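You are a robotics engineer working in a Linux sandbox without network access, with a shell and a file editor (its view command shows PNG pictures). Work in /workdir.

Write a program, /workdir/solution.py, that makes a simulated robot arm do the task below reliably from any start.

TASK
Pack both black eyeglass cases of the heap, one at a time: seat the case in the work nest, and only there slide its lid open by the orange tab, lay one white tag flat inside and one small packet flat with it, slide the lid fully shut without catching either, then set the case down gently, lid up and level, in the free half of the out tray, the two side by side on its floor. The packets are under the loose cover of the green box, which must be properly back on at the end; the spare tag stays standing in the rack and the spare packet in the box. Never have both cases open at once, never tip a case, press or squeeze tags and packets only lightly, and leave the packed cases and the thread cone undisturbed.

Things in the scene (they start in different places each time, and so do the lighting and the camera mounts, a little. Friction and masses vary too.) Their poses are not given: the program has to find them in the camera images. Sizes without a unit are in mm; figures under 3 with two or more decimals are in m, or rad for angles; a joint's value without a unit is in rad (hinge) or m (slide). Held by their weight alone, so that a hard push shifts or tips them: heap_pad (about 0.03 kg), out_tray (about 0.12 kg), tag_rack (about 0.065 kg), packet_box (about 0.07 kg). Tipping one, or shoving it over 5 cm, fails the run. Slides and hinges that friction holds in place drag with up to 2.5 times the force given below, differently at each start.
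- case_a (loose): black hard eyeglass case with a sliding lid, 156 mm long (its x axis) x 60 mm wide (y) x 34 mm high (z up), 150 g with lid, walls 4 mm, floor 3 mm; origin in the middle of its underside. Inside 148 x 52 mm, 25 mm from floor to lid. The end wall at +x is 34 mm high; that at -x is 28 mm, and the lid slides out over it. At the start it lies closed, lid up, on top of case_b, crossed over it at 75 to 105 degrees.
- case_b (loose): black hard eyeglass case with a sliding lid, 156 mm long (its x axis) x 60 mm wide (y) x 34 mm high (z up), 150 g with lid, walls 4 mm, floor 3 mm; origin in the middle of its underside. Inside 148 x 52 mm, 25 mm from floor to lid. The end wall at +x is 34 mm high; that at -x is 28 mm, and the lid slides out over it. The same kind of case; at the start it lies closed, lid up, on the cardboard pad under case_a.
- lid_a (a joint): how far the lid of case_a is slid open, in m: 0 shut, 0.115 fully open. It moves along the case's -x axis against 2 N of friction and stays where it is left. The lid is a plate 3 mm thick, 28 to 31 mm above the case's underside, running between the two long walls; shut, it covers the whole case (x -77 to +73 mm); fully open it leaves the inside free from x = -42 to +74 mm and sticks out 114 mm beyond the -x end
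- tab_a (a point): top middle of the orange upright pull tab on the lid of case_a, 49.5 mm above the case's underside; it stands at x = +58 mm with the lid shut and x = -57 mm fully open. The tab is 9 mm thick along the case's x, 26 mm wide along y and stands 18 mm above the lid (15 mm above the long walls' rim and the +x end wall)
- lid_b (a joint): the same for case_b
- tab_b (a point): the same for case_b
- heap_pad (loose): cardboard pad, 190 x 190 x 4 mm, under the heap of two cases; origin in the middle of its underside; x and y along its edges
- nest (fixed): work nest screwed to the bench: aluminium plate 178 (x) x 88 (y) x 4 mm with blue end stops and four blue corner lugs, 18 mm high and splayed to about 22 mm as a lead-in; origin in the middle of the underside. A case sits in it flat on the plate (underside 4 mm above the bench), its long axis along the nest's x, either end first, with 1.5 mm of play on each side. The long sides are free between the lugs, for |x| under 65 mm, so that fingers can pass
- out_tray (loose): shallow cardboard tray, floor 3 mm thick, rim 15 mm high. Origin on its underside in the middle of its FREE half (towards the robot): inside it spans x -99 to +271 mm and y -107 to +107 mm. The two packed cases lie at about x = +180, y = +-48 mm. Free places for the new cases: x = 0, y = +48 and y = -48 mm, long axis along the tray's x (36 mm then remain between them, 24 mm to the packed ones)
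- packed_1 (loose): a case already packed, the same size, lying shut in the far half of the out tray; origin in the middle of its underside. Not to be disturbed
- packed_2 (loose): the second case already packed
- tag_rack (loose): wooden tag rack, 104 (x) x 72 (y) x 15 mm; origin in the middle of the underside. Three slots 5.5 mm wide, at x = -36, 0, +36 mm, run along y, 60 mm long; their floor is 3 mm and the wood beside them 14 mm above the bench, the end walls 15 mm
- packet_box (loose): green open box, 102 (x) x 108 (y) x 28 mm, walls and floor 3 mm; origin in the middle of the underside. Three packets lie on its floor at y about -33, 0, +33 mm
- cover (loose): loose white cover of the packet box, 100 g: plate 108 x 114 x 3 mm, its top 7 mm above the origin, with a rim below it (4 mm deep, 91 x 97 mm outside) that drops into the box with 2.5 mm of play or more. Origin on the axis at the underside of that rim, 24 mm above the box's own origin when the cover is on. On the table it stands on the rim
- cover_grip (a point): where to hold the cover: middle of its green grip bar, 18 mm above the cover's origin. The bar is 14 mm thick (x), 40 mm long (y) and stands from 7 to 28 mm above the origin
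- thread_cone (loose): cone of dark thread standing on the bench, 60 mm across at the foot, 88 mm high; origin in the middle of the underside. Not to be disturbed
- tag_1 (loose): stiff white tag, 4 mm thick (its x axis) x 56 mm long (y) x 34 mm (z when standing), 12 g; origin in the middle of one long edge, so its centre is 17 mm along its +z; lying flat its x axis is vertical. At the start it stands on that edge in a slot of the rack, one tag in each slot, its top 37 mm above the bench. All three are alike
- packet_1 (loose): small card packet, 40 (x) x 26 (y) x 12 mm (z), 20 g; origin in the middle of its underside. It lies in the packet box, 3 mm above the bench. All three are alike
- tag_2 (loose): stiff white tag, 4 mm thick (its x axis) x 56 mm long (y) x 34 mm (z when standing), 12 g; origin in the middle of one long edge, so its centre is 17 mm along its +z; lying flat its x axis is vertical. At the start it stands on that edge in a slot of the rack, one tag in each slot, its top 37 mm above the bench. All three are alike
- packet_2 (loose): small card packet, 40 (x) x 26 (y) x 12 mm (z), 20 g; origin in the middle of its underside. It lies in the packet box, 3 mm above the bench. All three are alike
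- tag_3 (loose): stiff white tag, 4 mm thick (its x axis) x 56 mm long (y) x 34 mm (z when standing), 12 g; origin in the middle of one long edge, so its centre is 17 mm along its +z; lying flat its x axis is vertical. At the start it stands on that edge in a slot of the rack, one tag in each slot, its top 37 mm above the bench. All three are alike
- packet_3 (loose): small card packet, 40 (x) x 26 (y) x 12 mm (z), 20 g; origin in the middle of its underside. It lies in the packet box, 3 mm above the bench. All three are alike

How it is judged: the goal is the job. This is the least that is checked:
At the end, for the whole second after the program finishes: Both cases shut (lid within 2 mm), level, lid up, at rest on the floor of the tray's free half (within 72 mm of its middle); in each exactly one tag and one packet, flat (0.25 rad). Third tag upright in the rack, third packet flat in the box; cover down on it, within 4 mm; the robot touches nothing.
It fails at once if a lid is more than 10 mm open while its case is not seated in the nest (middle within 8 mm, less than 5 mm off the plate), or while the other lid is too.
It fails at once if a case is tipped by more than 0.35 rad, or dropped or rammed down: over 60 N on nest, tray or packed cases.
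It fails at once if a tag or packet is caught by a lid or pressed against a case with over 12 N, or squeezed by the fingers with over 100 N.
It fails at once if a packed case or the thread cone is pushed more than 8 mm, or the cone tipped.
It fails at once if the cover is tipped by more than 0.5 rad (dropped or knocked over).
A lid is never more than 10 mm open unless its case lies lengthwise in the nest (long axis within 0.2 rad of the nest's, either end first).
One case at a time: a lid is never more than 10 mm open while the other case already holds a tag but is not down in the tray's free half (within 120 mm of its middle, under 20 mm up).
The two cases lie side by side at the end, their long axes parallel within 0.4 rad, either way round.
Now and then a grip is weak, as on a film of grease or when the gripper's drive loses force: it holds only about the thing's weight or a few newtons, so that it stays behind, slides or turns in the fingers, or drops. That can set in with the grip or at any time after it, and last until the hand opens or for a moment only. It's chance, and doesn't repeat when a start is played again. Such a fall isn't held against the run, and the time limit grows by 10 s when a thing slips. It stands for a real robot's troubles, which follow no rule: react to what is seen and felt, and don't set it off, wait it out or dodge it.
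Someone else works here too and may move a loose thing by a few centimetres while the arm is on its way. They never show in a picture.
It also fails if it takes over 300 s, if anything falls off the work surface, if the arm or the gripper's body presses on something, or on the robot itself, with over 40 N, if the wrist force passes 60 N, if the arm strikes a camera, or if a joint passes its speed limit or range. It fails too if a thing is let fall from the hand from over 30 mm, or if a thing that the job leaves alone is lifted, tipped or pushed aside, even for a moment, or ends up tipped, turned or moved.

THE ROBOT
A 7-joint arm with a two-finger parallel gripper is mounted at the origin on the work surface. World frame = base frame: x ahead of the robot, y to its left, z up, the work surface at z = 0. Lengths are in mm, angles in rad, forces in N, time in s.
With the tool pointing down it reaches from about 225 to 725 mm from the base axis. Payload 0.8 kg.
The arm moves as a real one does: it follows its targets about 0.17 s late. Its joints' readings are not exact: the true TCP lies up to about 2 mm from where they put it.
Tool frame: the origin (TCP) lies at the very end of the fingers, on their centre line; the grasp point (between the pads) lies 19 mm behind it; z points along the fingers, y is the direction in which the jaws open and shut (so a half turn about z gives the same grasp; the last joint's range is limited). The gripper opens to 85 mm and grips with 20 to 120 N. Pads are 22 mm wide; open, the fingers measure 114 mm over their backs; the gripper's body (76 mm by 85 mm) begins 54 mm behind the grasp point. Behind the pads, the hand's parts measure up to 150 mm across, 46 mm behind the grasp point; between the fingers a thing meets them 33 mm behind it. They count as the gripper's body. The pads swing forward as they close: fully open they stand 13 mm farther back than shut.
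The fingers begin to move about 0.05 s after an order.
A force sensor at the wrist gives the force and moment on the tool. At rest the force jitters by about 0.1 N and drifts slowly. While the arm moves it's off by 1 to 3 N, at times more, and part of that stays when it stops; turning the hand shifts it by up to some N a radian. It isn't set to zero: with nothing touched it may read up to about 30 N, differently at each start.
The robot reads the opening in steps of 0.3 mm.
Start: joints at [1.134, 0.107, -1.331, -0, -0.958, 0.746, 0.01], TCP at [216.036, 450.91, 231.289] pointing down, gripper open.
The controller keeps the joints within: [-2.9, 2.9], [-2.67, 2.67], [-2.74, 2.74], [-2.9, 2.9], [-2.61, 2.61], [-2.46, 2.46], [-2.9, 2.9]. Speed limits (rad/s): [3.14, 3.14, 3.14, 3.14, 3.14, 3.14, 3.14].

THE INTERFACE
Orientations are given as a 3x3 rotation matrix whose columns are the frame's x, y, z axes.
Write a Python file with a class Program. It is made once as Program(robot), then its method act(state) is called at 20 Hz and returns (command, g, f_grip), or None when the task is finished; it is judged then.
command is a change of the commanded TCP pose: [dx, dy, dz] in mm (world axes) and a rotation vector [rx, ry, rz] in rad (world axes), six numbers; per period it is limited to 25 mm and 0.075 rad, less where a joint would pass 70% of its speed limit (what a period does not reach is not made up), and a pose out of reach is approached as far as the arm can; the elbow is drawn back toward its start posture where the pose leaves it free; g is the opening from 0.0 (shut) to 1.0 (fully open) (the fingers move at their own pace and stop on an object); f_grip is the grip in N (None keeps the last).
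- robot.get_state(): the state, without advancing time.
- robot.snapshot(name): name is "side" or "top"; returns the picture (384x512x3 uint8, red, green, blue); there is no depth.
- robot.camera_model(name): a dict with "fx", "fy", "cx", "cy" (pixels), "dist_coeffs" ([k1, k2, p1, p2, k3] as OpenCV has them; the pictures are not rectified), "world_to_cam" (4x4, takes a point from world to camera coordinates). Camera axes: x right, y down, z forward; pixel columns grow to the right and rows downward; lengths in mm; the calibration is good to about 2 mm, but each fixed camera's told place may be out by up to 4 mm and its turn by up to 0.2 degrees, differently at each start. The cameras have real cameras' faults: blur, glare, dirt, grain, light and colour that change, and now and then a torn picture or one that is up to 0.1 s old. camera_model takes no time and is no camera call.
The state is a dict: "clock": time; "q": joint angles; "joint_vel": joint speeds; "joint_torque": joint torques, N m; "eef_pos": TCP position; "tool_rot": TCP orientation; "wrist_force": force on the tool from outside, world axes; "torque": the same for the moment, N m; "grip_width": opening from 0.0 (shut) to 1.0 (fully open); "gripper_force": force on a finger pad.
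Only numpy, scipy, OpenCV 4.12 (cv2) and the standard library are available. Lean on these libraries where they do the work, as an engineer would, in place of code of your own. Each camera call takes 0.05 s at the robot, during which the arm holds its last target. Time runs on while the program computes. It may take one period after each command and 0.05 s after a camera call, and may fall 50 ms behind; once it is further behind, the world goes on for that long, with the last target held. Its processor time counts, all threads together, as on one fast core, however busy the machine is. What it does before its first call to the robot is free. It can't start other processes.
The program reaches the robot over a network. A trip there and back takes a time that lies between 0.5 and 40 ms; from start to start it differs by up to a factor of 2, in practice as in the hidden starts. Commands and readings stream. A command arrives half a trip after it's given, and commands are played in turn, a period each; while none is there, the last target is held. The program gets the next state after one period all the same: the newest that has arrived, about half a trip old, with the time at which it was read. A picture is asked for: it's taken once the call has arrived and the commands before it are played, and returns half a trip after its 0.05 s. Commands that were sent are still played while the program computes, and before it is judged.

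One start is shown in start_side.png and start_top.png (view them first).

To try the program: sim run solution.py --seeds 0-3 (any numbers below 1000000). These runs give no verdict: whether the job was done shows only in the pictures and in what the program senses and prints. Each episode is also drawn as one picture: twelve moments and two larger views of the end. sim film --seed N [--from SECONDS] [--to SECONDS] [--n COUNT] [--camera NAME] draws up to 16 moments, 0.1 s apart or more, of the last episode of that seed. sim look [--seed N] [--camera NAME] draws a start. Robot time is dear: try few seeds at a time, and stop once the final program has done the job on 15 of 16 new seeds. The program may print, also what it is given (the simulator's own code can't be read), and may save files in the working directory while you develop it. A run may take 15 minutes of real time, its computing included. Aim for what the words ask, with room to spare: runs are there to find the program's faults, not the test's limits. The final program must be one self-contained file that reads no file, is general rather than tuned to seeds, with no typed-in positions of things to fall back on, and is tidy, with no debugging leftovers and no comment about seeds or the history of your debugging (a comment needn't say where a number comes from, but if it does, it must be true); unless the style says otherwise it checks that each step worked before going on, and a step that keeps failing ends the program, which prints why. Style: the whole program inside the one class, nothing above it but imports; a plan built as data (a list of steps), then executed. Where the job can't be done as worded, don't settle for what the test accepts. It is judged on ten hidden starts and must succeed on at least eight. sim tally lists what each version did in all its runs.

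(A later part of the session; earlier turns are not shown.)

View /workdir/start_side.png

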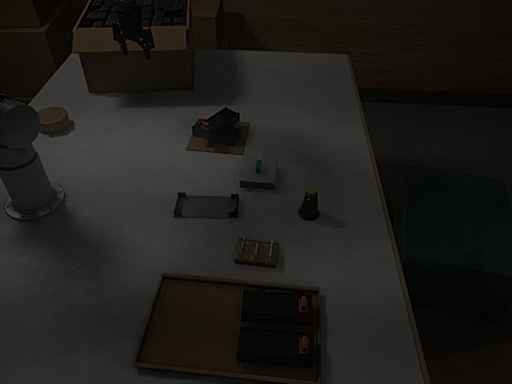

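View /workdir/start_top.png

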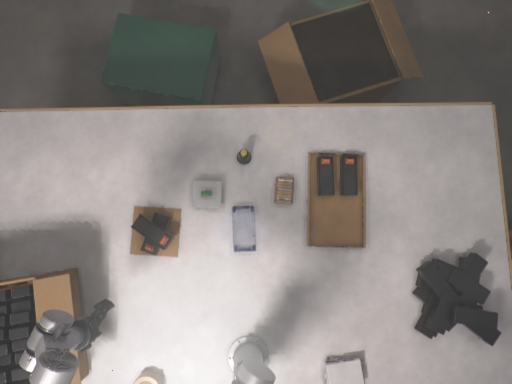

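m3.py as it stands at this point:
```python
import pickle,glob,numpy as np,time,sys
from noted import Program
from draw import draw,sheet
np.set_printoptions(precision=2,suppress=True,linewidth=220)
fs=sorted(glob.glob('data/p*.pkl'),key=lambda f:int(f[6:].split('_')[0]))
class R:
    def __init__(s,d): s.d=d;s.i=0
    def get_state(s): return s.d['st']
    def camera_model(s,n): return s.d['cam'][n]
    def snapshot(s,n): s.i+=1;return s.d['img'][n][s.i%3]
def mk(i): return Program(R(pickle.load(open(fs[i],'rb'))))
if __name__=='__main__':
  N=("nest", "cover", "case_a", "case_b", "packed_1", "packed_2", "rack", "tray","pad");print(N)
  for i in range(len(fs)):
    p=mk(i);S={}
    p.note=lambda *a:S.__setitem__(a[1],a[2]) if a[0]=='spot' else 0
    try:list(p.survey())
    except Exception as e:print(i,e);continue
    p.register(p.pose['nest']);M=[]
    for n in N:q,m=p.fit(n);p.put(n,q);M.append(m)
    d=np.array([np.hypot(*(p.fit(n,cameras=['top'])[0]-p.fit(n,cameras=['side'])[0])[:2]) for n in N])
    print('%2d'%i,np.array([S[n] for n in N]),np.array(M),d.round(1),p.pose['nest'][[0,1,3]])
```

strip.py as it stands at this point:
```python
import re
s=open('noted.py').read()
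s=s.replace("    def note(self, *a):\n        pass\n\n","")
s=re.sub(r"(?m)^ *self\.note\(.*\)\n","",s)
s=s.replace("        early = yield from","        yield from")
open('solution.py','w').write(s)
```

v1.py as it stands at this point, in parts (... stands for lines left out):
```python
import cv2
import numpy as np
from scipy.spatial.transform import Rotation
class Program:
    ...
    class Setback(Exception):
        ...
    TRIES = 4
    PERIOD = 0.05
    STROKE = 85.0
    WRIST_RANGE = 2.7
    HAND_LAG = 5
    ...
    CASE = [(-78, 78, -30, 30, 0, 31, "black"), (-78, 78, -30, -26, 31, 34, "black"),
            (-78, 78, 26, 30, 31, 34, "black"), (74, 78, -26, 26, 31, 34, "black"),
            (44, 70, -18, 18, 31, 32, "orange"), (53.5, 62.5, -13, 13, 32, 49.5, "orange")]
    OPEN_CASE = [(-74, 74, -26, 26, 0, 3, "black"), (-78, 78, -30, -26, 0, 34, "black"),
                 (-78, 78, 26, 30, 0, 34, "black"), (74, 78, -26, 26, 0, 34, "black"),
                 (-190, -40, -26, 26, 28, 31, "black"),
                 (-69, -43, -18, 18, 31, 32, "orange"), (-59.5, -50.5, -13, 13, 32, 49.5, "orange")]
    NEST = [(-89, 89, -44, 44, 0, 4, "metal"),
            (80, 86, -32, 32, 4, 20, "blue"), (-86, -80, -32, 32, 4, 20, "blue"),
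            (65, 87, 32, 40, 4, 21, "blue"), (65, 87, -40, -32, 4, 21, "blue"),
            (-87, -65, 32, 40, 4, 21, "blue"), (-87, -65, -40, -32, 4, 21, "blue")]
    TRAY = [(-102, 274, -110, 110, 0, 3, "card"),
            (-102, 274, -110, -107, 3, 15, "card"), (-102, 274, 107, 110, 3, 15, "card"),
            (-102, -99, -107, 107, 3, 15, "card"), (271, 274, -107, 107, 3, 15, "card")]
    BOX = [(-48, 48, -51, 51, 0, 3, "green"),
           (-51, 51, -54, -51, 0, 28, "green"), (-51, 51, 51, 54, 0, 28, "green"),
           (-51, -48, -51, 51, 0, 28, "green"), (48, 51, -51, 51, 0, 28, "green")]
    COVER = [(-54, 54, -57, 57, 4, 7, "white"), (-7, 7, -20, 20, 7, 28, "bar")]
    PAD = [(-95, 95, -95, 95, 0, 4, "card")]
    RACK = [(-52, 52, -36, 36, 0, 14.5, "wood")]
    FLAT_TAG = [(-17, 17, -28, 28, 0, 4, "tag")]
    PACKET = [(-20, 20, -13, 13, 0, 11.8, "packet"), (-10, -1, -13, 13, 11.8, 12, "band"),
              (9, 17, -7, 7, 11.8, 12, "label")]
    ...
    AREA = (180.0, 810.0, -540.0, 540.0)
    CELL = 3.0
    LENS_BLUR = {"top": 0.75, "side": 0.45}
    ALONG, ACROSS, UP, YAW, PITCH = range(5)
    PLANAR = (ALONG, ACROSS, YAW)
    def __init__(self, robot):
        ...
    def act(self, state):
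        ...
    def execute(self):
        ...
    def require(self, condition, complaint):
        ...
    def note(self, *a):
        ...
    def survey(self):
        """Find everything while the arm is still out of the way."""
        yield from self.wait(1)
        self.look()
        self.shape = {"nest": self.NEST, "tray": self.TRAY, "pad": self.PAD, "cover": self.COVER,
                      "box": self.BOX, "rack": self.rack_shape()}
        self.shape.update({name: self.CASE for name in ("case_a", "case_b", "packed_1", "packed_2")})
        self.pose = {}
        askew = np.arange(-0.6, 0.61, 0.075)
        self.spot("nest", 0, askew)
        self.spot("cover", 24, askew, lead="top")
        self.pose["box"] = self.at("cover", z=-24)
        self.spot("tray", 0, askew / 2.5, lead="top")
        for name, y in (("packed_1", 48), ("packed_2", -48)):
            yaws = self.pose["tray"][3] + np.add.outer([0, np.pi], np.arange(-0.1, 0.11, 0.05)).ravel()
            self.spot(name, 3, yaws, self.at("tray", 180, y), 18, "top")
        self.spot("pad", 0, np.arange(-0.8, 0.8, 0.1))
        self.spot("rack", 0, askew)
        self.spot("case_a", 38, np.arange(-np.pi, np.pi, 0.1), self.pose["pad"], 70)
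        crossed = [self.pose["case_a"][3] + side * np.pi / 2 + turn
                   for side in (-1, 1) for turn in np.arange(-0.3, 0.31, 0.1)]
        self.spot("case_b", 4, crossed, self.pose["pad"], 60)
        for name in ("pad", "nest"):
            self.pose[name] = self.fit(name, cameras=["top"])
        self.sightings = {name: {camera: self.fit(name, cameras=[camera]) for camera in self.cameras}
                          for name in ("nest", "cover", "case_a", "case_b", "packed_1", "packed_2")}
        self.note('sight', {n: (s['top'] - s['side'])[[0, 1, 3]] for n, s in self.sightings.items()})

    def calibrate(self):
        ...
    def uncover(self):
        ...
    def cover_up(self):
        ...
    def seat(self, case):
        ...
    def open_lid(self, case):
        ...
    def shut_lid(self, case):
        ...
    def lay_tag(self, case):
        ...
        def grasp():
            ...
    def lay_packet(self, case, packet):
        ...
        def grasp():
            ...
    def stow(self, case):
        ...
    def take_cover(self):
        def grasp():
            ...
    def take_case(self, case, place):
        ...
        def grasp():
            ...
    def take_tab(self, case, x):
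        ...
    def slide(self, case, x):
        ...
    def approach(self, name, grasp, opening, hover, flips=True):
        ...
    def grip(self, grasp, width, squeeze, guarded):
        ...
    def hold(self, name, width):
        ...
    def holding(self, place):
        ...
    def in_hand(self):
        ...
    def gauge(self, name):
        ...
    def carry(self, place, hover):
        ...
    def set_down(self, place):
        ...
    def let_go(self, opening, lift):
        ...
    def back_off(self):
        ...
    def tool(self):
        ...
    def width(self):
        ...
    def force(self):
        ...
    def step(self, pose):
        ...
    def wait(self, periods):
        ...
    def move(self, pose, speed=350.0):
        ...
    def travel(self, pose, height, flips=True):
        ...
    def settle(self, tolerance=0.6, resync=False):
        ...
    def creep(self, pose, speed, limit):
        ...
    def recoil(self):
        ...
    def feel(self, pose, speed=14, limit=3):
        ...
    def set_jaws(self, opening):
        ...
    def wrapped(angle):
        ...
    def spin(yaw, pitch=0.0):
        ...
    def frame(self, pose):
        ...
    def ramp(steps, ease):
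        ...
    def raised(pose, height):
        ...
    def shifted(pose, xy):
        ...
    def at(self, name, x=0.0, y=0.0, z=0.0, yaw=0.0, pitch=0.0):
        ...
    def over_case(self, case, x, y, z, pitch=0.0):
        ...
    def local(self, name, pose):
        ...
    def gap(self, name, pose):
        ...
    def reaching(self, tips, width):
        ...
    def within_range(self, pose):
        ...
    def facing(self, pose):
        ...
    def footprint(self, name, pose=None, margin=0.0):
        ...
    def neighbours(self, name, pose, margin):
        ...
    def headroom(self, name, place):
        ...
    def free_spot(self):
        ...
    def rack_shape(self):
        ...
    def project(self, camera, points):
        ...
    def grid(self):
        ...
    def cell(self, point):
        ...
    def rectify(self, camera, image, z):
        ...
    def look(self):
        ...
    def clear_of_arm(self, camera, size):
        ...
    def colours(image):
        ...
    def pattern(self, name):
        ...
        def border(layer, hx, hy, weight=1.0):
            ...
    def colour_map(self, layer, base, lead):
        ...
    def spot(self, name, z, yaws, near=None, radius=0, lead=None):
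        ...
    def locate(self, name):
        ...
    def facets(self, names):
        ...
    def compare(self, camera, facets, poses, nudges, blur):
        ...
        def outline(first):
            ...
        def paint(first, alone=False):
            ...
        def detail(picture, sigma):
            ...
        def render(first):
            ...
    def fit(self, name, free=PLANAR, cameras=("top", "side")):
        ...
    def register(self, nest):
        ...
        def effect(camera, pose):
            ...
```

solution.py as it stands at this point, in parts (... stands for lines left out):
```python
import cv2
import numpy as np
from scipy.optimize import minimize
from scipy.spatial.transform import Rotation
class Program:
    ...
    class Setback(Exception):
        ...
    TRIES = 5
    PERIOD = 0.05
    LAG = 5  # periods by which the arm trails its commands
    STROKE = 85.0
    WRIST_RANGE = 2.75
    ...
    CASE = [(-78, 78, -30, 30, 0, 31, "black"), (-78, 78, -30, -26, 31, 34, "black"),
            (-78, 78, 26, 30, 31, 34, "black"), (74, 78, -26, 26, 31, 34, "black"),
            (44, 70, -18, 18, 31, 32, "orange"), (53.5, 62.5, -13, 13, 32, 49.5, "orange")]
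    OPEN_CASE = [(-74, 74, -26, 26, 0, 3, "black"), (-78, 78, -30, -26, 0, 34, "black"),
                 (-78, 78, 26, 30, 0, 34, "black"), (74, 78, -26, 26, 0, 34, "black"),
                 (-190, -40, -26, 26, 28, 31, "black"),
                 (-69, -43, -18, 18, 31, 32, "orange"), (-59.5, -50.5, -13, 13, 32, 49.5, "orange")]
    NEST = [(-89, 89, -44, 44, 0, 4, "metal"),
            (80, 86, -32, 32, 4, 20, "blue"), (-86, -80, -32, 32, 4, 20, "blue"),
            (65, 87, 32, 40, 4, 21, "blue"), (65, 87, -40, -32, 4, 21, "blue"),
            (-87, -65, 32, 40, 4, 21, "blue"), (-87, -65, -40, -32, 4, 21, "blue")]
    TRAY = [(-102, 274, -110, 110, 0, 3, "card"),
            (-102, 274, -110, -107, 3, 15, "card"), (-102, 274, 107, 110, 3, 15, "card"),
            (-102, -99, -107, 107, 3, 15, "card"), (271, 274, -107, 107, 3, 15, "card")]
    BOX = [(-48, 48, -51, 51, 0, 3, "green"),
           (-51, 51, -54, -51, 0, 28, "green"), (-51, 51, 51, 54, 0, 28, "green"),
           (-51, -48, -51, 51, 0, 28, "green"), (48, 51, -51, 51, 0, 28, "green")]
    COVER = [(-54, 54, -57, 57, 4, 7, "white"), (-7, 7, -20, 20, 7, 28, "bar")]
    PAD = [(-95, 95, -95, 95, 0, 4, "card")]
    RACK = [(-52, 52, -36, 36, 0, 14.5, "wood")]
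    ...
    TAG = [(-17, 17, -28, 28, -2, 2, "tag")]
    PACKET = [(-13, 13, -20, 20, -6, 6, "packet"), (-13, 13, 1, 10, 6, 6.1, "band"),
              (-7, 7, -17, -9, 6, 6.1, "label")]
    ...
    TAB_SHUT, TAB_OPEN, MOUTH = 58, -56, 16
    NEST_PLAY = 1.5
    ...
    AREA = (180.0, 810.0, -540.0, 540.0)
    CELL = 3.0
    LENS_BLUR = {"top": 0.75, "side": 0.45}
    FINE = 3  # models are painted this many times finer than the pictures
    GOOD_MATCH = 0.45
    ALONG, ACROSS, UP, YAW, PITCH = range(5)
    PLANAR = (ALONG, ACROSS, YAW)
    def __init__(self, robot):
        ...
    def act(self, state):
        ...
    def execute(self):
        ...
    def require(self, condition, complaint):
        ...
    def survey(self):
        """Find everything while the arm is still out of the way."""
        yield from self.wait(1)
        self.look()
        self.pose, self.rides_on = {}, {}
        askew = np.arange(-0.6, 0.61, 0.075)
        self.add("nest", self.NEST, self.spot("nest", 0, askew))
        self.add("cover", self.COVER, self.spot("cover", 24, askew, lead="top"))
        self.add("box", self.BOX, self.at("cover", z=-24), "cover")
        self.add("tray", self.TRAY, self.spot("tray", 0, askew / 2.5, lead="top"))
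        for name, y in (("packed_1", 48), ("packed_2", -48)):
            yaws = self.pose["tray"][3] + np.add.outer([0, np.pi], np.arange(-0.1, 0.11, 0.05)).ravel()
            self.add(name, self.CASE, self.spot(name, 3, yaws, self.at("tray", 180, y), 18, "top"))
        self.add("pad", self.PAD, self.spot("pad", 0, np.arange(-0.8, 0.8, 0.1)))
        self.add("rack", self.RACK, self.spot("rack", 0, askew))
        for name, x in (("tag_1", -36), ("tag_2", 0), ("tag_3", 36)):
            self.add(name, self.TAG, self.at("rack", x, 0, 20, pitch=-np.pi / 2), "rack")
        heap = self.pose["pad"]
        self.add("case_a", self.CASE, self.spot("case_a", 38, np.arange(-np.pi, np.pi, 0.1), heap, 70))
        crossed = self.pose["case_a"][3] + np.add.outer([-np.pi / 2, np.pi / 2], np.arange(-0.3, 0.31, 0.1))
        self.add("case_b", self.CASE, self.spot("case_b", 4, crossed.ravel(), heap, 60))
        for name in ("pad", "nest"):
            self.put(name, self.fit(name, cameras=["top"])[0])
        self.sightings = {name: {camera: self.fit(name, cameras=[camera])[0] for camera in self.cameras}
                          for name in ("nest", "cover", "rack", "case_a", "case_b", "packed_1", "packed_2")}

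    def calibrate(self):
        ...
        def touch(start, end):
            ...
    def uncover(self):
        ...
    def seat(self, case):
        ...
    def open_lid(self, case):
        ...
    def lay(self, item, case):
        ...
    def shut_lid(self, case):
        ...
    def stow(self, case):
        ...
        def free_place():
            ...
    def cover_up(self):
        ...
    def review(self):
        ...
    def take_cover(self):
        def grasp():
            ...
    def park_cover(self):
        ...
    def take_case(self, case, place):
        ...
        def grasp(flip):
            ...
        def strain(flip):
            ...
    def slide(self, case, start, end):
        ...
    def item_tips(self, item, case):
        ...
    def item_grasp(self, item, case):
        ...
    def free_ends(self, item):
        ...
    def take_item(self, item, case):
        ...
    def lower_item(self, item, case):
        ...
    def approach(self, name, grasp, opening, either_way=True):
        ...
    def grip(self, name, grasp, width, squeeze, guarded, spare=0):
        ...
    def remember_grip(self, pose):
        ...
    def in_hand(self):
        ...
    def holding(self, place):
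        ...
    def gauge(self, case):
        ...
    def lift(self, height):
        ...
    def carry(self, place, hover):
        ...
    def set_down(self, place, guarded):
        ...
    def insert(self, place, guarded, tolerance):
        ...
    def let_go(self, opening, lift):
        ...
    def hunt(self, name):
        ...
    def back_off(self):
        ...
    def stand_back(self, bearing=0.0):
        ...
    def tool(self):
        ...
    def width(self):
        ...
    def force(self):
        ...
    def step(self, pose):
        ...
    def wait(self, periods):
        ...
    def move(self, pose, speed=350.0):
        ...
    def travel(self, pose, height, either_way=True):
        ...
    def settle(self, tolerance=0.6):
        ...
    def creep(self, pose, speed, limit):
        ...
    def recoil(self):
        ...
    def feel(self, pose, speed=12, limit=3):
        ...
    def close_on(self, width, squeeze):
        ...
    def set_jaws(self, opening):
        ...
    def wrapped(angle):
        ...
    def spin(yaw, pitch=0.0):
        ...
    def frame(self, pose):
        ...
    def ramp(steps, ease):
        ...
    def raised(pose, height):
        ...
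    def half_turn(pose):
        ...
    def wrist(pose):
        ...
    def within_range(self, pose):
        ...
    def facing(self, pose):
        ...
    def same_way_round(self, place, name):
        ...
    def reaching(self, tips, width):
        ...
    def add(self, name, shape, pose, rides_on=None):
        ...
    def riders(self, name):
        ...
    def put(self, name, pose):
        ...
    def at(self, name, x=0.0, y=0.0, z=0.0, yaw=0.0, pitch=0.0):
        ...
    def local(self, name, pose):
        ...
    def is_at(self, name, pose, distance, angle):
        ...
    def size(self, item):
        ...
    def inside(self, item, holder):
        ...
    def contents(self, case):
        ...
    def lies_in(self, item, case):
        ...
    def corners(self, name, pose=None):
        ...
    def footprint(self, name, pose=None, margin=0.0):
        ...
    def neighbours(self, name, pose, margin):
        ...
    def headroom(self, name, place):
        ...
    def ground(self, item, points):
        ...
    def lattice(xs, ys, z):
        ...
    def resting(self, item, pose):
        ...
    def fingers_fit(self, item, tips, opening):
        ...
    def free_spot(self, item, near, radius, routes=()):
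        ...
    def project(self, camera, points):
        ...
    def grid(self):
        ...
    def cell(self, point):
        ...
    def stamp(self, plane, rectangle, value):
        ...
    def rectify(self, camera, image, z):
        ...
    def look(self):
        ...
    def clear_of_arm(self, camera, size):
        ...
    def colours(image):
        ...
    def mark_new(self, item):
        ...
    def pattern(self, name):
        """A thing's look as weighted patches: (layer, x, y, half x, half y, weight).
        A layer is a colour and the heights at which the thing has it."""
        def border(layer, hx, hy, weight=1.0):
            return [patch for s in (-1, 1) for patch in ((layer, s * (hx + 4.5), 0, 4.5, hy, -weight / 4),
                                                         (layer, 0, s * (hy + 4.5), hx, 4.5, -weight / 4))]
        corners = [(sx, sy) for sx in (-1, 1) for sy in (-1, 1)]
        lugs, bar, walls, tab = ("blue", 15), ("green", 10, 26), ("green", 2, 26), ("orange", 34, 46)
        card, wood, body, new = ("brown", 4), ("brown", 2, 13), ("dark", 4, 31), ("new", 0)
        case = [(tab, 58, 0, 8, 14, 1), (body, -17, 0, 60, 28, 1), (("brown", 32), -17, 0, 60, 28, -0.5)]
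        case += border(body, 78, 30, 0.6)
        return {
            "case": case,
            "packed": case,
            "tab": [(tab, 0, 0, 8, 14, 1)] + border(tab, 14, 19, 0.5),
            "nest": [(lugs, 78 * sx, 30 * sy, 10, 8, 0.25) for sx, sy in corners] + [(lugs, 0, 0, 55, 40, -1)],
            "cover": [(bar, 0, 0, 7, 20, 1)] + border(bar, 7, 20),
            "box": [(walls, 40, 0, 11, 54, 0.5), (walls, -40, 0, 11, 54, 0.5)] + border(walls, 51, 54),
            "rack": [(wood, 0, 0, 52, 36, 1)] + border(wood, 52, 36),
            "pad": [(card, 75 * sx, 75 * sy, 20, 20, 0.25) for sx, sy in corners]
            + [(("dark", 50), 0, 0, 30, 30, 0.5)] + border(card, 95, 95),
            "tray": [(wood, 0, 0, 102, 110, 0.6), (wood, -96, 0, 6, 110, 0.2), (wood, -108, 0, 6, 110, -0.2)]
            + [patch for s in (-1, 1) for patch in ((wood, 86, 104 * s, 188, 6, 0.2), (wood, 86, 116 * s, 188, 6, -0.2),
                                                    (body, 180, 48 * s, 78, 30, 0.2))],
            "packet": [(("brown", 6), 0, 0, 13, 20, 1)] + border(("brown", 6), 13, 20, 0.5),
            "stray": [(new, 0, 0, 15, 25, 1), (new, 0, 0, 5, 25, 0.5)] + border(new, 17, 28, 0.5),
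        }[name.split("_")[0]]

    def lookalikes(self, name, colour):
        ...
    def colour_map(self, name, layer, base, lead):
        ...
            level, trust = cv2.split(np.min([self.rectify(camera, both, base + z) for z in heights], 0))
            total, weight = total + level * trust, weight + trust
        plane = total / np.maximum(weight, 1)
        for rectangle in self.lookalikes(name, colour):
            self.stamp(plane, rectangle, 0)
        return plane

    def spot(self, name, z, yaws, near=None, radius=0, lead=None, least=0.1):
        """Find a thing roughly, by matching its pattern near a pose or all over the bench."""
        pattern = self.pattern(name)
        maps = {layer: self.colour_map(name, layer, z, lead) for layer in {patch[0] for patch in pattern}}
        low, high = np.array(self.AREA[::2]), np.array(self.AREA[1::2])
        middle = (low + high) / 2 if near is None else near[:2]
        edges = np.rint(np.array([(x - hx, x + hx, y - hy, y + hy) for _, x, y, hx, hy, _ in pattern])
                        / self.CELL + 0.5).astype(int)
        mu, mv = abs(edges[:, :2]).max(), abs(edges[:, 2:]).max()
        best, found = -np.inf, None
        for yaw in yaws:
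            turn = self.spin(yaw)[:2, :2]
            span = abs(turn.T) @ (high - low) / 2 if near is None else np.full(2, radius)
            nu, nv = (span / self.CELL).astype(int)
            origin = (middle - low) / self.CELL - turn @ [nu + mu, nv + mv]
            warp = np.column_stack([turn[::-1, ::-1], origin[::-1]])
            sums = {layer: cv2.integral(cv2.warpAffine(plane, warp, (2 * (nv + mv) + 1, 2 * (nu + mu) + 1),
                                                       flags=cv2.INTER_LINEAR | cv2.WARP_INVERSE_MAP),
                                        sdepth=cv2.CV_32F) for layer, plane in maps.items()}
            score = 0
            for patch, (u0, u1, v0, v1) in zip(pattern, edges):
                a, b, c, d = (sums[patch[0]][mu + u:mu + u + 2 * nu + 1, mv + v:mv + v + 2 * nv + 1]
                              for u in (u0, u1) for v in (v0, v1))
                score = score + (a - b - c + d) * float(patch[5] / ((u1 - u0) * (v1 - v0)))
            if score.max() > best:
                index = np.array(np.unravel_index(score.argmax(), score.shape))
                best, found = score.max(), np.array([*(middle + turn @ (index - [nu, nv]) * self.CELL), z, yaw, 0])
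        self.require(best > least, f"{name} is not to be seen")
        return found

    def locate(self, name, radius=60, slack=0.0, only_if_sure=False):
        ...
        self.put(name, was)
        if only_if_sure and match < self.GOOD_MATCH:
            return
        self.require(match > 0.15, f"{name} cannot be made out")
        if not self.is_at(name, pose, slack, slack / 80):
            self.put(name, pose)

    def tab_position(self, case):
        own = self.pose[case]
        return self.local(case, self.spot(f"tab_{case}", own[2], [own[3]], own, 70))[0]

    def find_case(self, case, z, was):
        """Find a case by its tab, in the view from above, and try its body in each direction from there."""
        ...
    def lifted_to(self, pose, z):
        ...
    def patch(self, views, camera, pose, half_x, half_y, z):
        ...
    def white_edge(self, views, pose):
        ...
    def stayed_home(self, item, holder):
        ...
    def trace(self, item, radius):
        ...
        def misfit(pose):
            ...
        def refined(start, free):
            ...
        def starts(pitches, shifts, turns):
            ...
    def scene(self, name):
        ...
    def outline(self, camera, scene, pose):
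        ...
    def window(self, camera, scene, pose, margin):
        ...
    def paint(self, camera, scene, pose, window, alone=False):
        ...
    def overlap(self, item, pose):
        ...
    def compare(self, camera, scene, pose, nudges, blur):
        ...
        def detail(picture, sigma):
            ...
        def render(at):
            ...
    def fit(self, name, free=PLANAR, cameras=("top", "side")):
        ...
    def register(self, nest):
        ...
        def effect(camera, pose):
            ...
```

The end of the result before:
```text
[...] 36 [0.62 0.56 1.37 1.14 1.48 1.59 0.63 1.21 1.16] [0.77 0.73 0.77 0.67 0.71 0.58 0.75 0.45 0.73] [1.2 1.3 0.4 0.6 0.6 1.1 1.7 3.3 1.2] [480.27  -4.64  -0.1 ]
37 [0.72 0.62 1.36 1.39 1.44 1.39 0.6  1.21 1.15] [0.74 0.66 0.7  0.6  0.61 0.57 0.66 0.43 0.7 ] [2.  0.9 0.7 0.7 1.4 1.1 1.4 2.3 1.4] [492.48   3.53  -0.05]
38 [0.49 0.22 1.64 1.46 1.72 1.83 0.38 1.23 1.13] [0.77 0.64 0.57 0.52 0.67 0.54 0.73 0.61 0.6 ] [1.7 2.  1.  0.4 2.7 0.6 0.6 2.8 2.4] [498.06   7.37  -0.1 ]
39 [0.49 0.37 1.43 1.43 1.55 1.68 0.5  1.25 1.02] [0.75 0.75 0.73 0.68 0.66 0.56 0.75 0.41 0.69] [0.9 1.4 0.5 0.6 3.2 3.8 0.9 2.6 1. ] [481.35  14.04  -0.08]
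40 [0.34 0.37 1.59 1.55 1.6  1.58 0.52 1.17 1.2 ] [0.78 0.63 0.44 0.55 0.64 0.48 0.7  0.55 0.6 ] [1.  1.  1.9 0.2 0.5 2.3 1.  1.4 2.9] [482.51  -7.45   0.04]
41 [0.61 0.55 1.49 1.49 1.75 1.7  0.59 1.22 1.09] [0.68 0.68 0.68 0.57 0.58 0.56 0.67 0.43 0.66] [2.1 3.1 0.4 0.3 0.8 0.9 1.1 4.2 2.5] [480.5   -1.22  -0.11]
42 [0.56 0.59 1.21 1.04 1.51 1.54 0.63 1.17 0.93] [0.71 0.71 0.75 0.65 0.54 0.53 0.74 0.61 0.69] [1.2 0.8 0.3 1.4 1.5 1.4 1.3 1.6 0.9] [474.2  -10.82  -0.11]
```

```bash
cd /workdir && cat > m4.py <<'E'
from m3 import *
import cv2
T=[]
for i in (18,35,17,38,40,4):
    p=mk(i);p.look()
    for c in('top','side'):
        T.append(draw(p,c,[560,0,0],220,300,over=False))
    for col,z in ((('blue',15),0),(('green',10,26),24)):
        m=p.colour_map('nest',col,z,None if z==0 else 'top')[50:200,105:255][::-1,::-1]
        T.append(np.dstack([cv2.resize(np.uint8(m*255),(300,300))]*3))
sheet(T,4)
E
python3 m4.py
```

View /workdir/o.png

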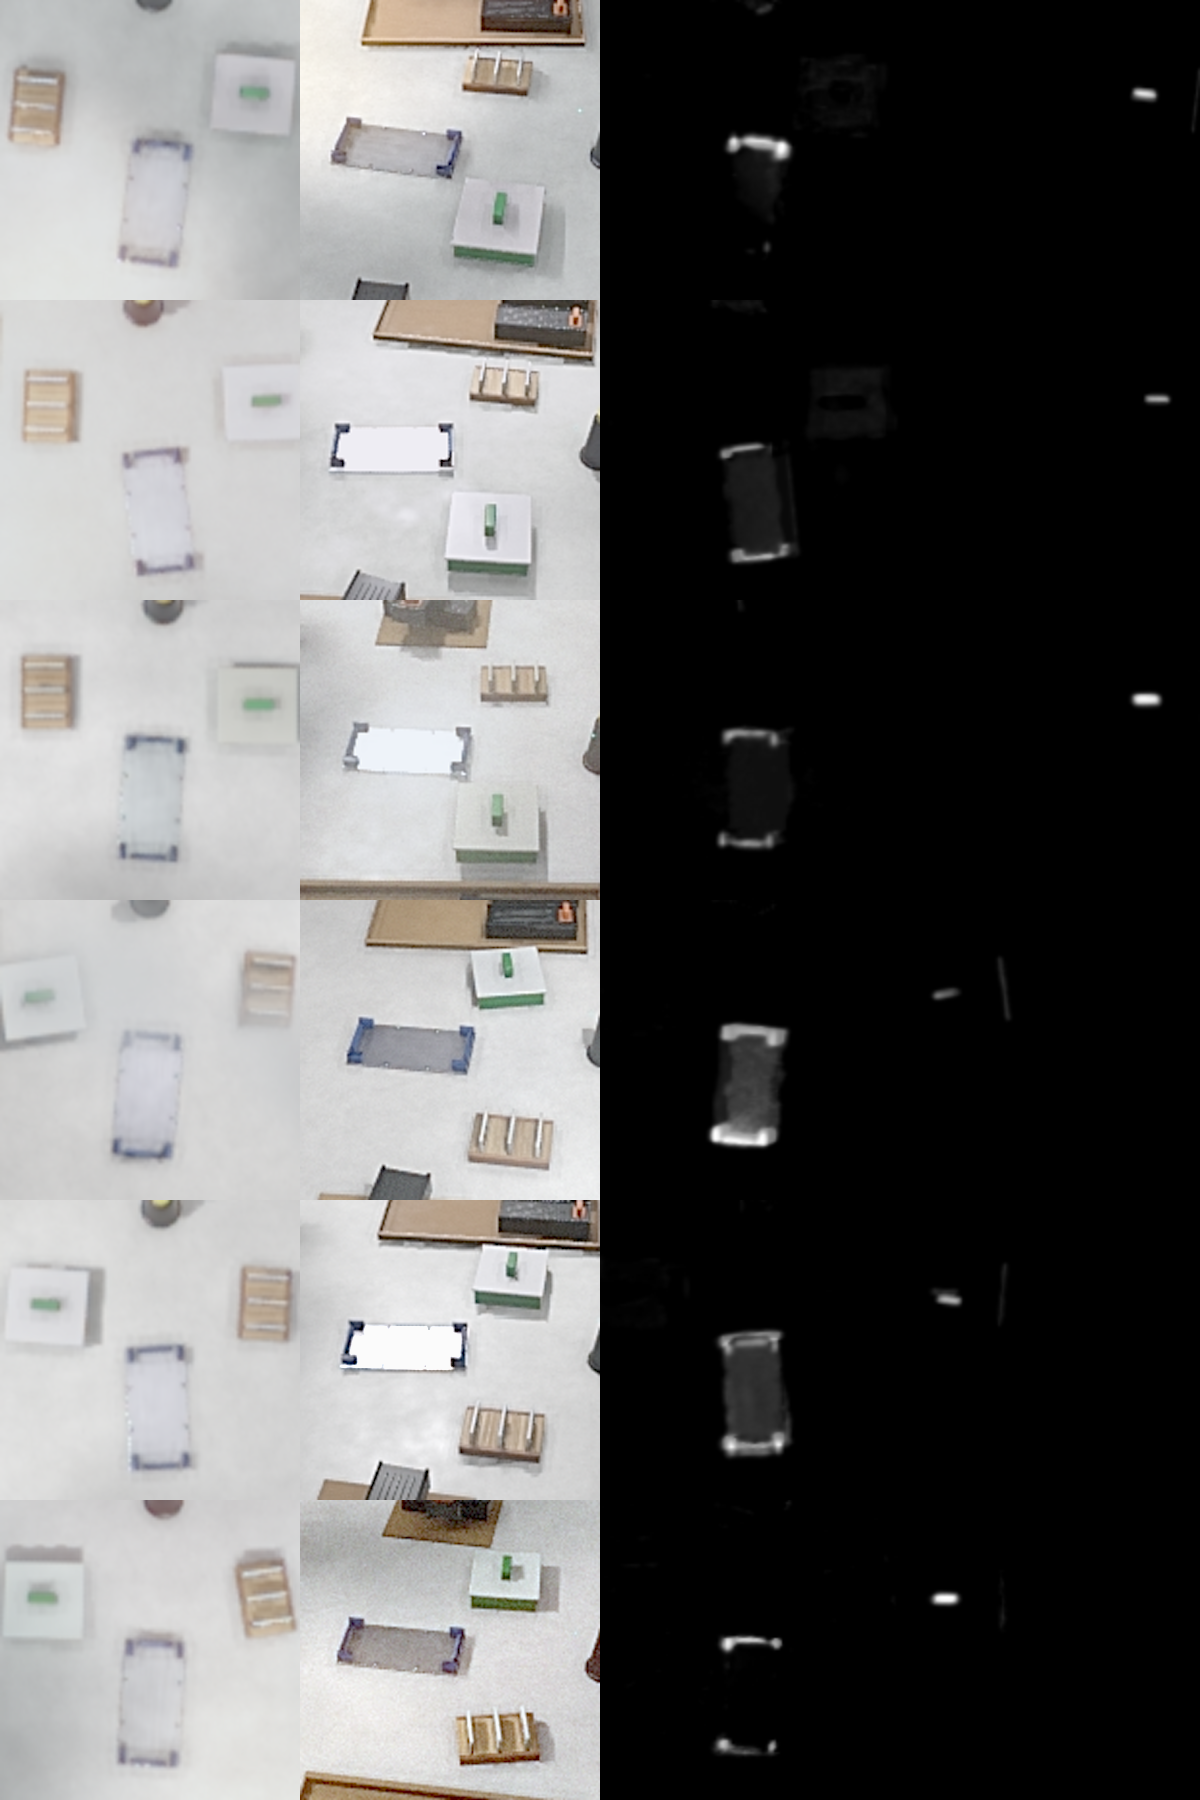

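```bash
cd /workdir && python3 - <<'E'
s=open('noted.py').read()
s=s.replace('''        self.add("nest", self.NEST, self.spot("nest", 0, askew))
''','''        self.find_nest(askew)
''')
s=s.replace('''    def tab_position(self, case):''','''    def find_nest(self, yaws):
        """Glare can hide the blue of one end, so the nest is also tried a length either way."""
        self.add("nest", self.NEST, self.spot("nest", 0, yaws))
        fits = []
        for near in [self.at("nest", shift) for shift in (-156, 0, 156)]:
            self.pose["nest"] = self.spot("nest", 0, yaws, near, 24, least=-1)
            fits.append(self.fit("nest", cameras=["top"]))
        self.pose["nest"], match = max(fits, key=lambda option: option[1])
        self.note('nests', [m for _, m in fits])
        self.require(match > 0.25, "the nest cannot be made out")

    def tab_position(self, case):''')
s=s.replace('''        for name in ("pad", "nest"):
            self.put(name, self.fit(name, cameras=["top"])[0])
''','''        self.put("pad", self.fit("pad", cameras=["top"])[0])
''')
s=s.replace('''            "nest": [(lugs, 78 * sx, 30 * sy, 10, 8, 0.25) for sx, sy in corners] + [(lugs, 0, 0, 55, 40, -1)],
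''','''            "nest": [patch for sx, sy in corners for patch in
                     ((lugs, 78 * sx, 30 * sy, 10, 8, 0.25), (shade, 78 * sx, 30 * sy, 10, 8, 0.1),
                      (shade, 98 * sx, 30 * sy, 6, 8, -0.1))] + [(lugs, 0, 0, 55, 40, -0.5)],
''')
s=s.replace('''        case = [(tab, 58''','''        shade = ("dark", 15)
        case = [(tab, 58''')
s=s.replace("lead=None, least=0.1)","lead=None, least=0.06)")
open('noted.py','w').write(s)
E
cat > m5.py <<'E'
from m3 import *
for i in range(len(fs)):
    p=mk(i);L=[];p.note=lambda *a:L.append(a)
    p.look();t=time.process_time();p.find_nest(np.arange(-0.6, 0.61, 0.075));t=time.process_time()-t
    print(i,'%.2f'%t,np.array([a[2] for a in L[:4]]),np.array(L[4][1]),p.pose['nest'][[0,1,3]],(L[0][3]-p.pose['nest'])[[0,1,3]])
E
python3 m5.py
```

```text
0 0.69 [0.65 0.43 0.65 0.31] [0.15 0.66 0.05] [489.65  16.82   0.05] [-3.65 -4.82 -0.05]
1 0.28 [0.85 0.37 0.85 0.39] [0.19 0.87 0.1 ] [494.42   7.86  -0.1 ] [ 3.55 -8.3  -0.05]
2 0.27 [0.82 0.32 0.82 0.36] [0.19 0.88 0.07] [507.1   -1.23  -0.12] [-0.24 -0.57 -0.03]
3 0.27 [0.92 0.47 0.92 0.42] [0.15 0.73 0.16] [491.66  -3.76  -0.14] [ 2.44 -2.17 -0.01]
4 0.31 [0.6  0.21 0.6  0.31] [0.2  0.74 0.1 ] [488.18  -0.19  -0.05] [-2.18  0.19  0.05]
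5 0.33 [0.85 0.4  0.85 0.44] [0.19 0.86 0.1 ] [500.14  -8.1    0.11] [-0.83 -0.35  0.04]
6 0.28 [0.91 0.37 0.91 0.43] [0.17 0.81 0.13] [490.16 -13.32  -0.11] [ 3.72 -1.63  0.03]
7 0.69 [0.89 0.48 0.89 0.39] [0.11 0.81 0.24] [488.12  -3.05   0.04] [ 0.88  0.05 -0.04]
8 0.28 [0.86 0.44 0.86 0.46] [0.16 0.85 0.18] [481.49  -3.53   0.03] [-1.49 -5.47 -0.03]
9 0.69 [0.64 0.31 0.64 0.33] [0.16 0.87 0.09] [507.19   7.28   0.12] [-4.19 -0.    0.03]
10 0.27 [0.88 0.47 0.88 0.55] [0.18 0.83 0.14] [485.03  -6.65  -0.05] [ 0.55  1.34 -0.02]
11 0.28 [0.73 0.31 0.73 0.36] [0.22 0.79 0.1 ] [489.74  -8.22   0.11] [ 2.94 -0.98 -0.03]
12 0.28 [0.99 0.44 0.99 0.33] [0.17 0.82 0.11] [503.85   8.81  -0.02] [-2.85 -2.81  0.02]
13 0.29 [0.74 0.41 0.74 0.25] [0.18 0.89 0.21] [506.82 -14.02   0.14] [-3.2  -2.88  0.01]
14 0.31 [1.   0.42 1.01 0.44] [0.11 0.81 0.17] [472.4   -7.05  -0.1 ] [ 2.56 -5.1  -0.05]
15 0.27 [1.   0.41 1.   0.37] [0.15 0.87 0.12] [496.47  -1.29  -0.07] [ 1.3  -1.93 -0.  ]
16 0.28 [1.1  0.5  1.1  0.47] [0.18 0.85 0.12] [484.6    6.11   0.06] [ 1.2  -3.79  0.02]
17 0.29 [0.53 0.28 0.53 0.28] [0.17 0.85 0.11] [495.09   0.81  -0.05] [-0.09 -0.81 -0.03]
18 0.30 [0.46 0.08 0.46 0.43] [0.17 0.8  0.09] [488.79  -3.09  -0.14] [-4.03 -4.47 -0.01]
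19 0.72 [0.84 0.39 0.84 0.39] [0.1  0.75 0.13] [485.12   8.73   0.09] [ 0.45 -3.42 -0.01]
20 0.27 [1.04 0.48 1.04 0.42] [0.22 0.84 0.12] [494.04  -3.15   0.13] [ 1.86 -2.78  0.02]
21 0.31 [0.97 0.46 0.97 0.42] [0.13 0.7  0.14] [490.08  12.93  -0.02] [-1.08 -6.93  0.02]
22 0.32 [0.83 0.52 0.83 0.42] [0.16 0.79 0.27] [474.28   7.25   0.03] [-3.28 -1.25 -0.03]
23 0.29 [0.73 0.41 0.73 0.35] [0.16 0.83 0.17] [492.11  11.64  -0.01] [ 2.89 -5.64  0.01]
24 0.27 [0.98 0.44 0.98 0.4 ] [0.13 0.82 0.13] [489.13   3.93  -0.05] [ 3.1  -0.71 -0.02]
25 0.31 [0.88 0.38 0.88 0.43] [0.16 0.82 0.07] [476.27   7.6    0.04] [ 3.73 -4.6  -0.04]
26 0.29 [0.95 0.52 0.95 0.43] [0.13 0.78 0.24] [494.57 -14.28   0.14] [-3.27 -1.45  0.01]
27 0.30 [0.94 0.54 0.94 0.46] [0.13 0.78 0.21] [493.44   2.5    0.14] [ 1.56 -2.5   0.01]
28 0.61 [0.79 0.43 0.79 0.29] [0.15 0.85 0.13] [503.2    2.54  -0.08] [ 1.   -0.23  0.  ]
29 0.60 [1.07 0.46 1.07 0.45] [0.14 0.86 0.16] [475.53  12.22  -0.08] [ 2.2  -1.89  0.  ]
30 0.29 [0.74 0.37 0.74 0.33] [0.19 0.73 0.09] [511.58   3.68   0.05] [-7.38 -6.    0.02]
31 0.27 [0.62 0.34 0.62 0.28] [0.17 0.83 0.15] [501.64  -5.7   -0.1 ] [ 0.91 -4.55 -0.05]
32 0.28 [0.87 0.48 0.87 0.57] [0.19 0.72 0.12] [486.75  -8.27  -0.08] [ 1.36 -3.25  0.  ]
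33 0.28 [0.95 0.46 0.95 0.41] [0.14 0.83 0.14] [494.37 -16.45   0.03] [ 3.63 -1.55 -0.03]
34 0.59 [0.87 0.42 0.87 0.5 ] [0.21 0.74 0.14] [484.31  14.64  -0.09] [-0.6  -4.77  0.01]
35 0.73 [0.49 0.33 0.49 0.22] [0.16 0.82 0.15] [476.9   -7.26   0.11] [-1.77 -1.81  0.04]
36 0.29 [0.94 0.5  0.94 0.4 ] [0.15 0.81 0.19] [480.54  -4.91  -0.1 ] [-0.95  0.05  0.03]
37 0.29 [1.1  0.53 1.1  0.45] [0.15 0.78 0.12] [492.73   3.45  -0.05] [-0.5  -0.23 -0.03]
38 0.29 [0.85 0.51 0.85 0.33] [0.16 0.68 0.08] [497.49   7.36  -0.1 ] [ 3.94 -1.83  0.02]
39 0.76 [0.78 0.45 0.78 0.37] [0.13 0.75 0.15] [481.24  14.33  -0.08] [ 2.47 -4.46  0.  ]
40 0.30 [0.63 0.41 0.63 0.31] [0.14 0.85 0.11] [482.48  -7.49   0.04] [6.76 4.05 0.04]
41 0.60 [0.99 0.53 0.99 0.54] [0.16 0.73 0.19] [480.68  -1.47  -0.11] [ 2.01  0.29 -0.04]
42 0.77 [0.75 0.38 0.75 0.44] [0.2  0.76 0.12] [474.   -10.73  -0.11] [ 6.44 -5.27 -0.04]
```

```bash
cd /workdir && python3 - <<'E'
s=open('noted.py').read()
s=s.replace('self.require(match > 0.25, "the nest cannot','self.require(match > self.GOOD_MATCH, "the nest cannot')
a=s.index('        self.sightings = {name: {camera');b=s.index("        self.note('sight'")
s=s[:a]+'''        for name in ("nest", "cover", "rack", "case_a", "case_b", "packed_1", "packed_2"):
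            poses, matches = zip(*(self.fit(name, cameras=[camera]) for camera in self.cameras))
            self.note('match', name, max(matches))
            self.require(max(matches) > 0.25, f"{name} cannot be made out")
            self.sightings[name] = dict(zip(self.cameras, poses))
'''+s[b:]
open('noted.py','w').write(s)
E
cat > m6.py <<'E'
from m3 import *
M=[]
for i in range(len(fs)):
    p=mk(i);L=[];p.note=lambda *a:L.append(a[2]) if a[0]=='match' else 0
    list(p.survey());M.append(L)
print(np.min(M,0))
E
python3 m6.py; python3 strip.py; awk 'length>120' solution.py; sim run solution.py --seeds 103-106
```

```text
[0.67 0.64 0.6  0.53 0.43 0.51 0.48]
seed 103: ran (210.03 s, 4.24 s of it while the program computed)
  peaks (forces smoothed over 0.04 s; joint_speed as a share of its limit): {'wrist_N': 9.35, 'joint_speed': 0.68}
  printed:
    Done after 208 s.
seed 104: ran (238.4 s, 4.96 s of it while the program computed)
  peaks (forces smoothed over 0.04 s; joint_speed as a share of its limit): {'wrist_N': 10.11, 'joint_speed': 0.68}
  printed:
    61 s, lay tag_1 case_a: tag_1 slipped out of the fingers
    73 s, lay tag_1 case_a: tag_1 slipped out of the fingers
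    Done after 237 s.
seed 105: ran (237.42 s, 4.95 s of it while the program computed)
  peaks (forces smoothed over 0.04 s; joint_speed as a share of its limit): {'wrist_N': 8.59, 'joint_speed': 0.67}
  printed:
    145 s, lay tag_2 case_b: tag_2 slipped out of the fingers
    174 s, lay packet_3 case_b: packet_3 slipped out of the fingers
    Done after 235 s.
seed 106: ran (233.46 s, 3.96 s of it while the program computed)
  peaks (forces smoothed over 0.04 s; joint_speed as a share of its limit): {'wrist_N': 10.37, 'joint_speed': 0.53}
  printed:
    59 s, lay tag_1 case_a: tag_1 slipped out of the fingers
    212 s, cover_up: cover slipped out of the fingers
    Done after 232 s.
seed 103 drawn, picture: /workdir/pics/film_75_103.png
seed 104 drawn, picture: /workdir/pics/film_75_104.png
seed 105 drawn, picture: /workdir/pics/film_75_105.png
seed 106 drawn, picture: /workdir/pics/film_75_106.png
4 run
```

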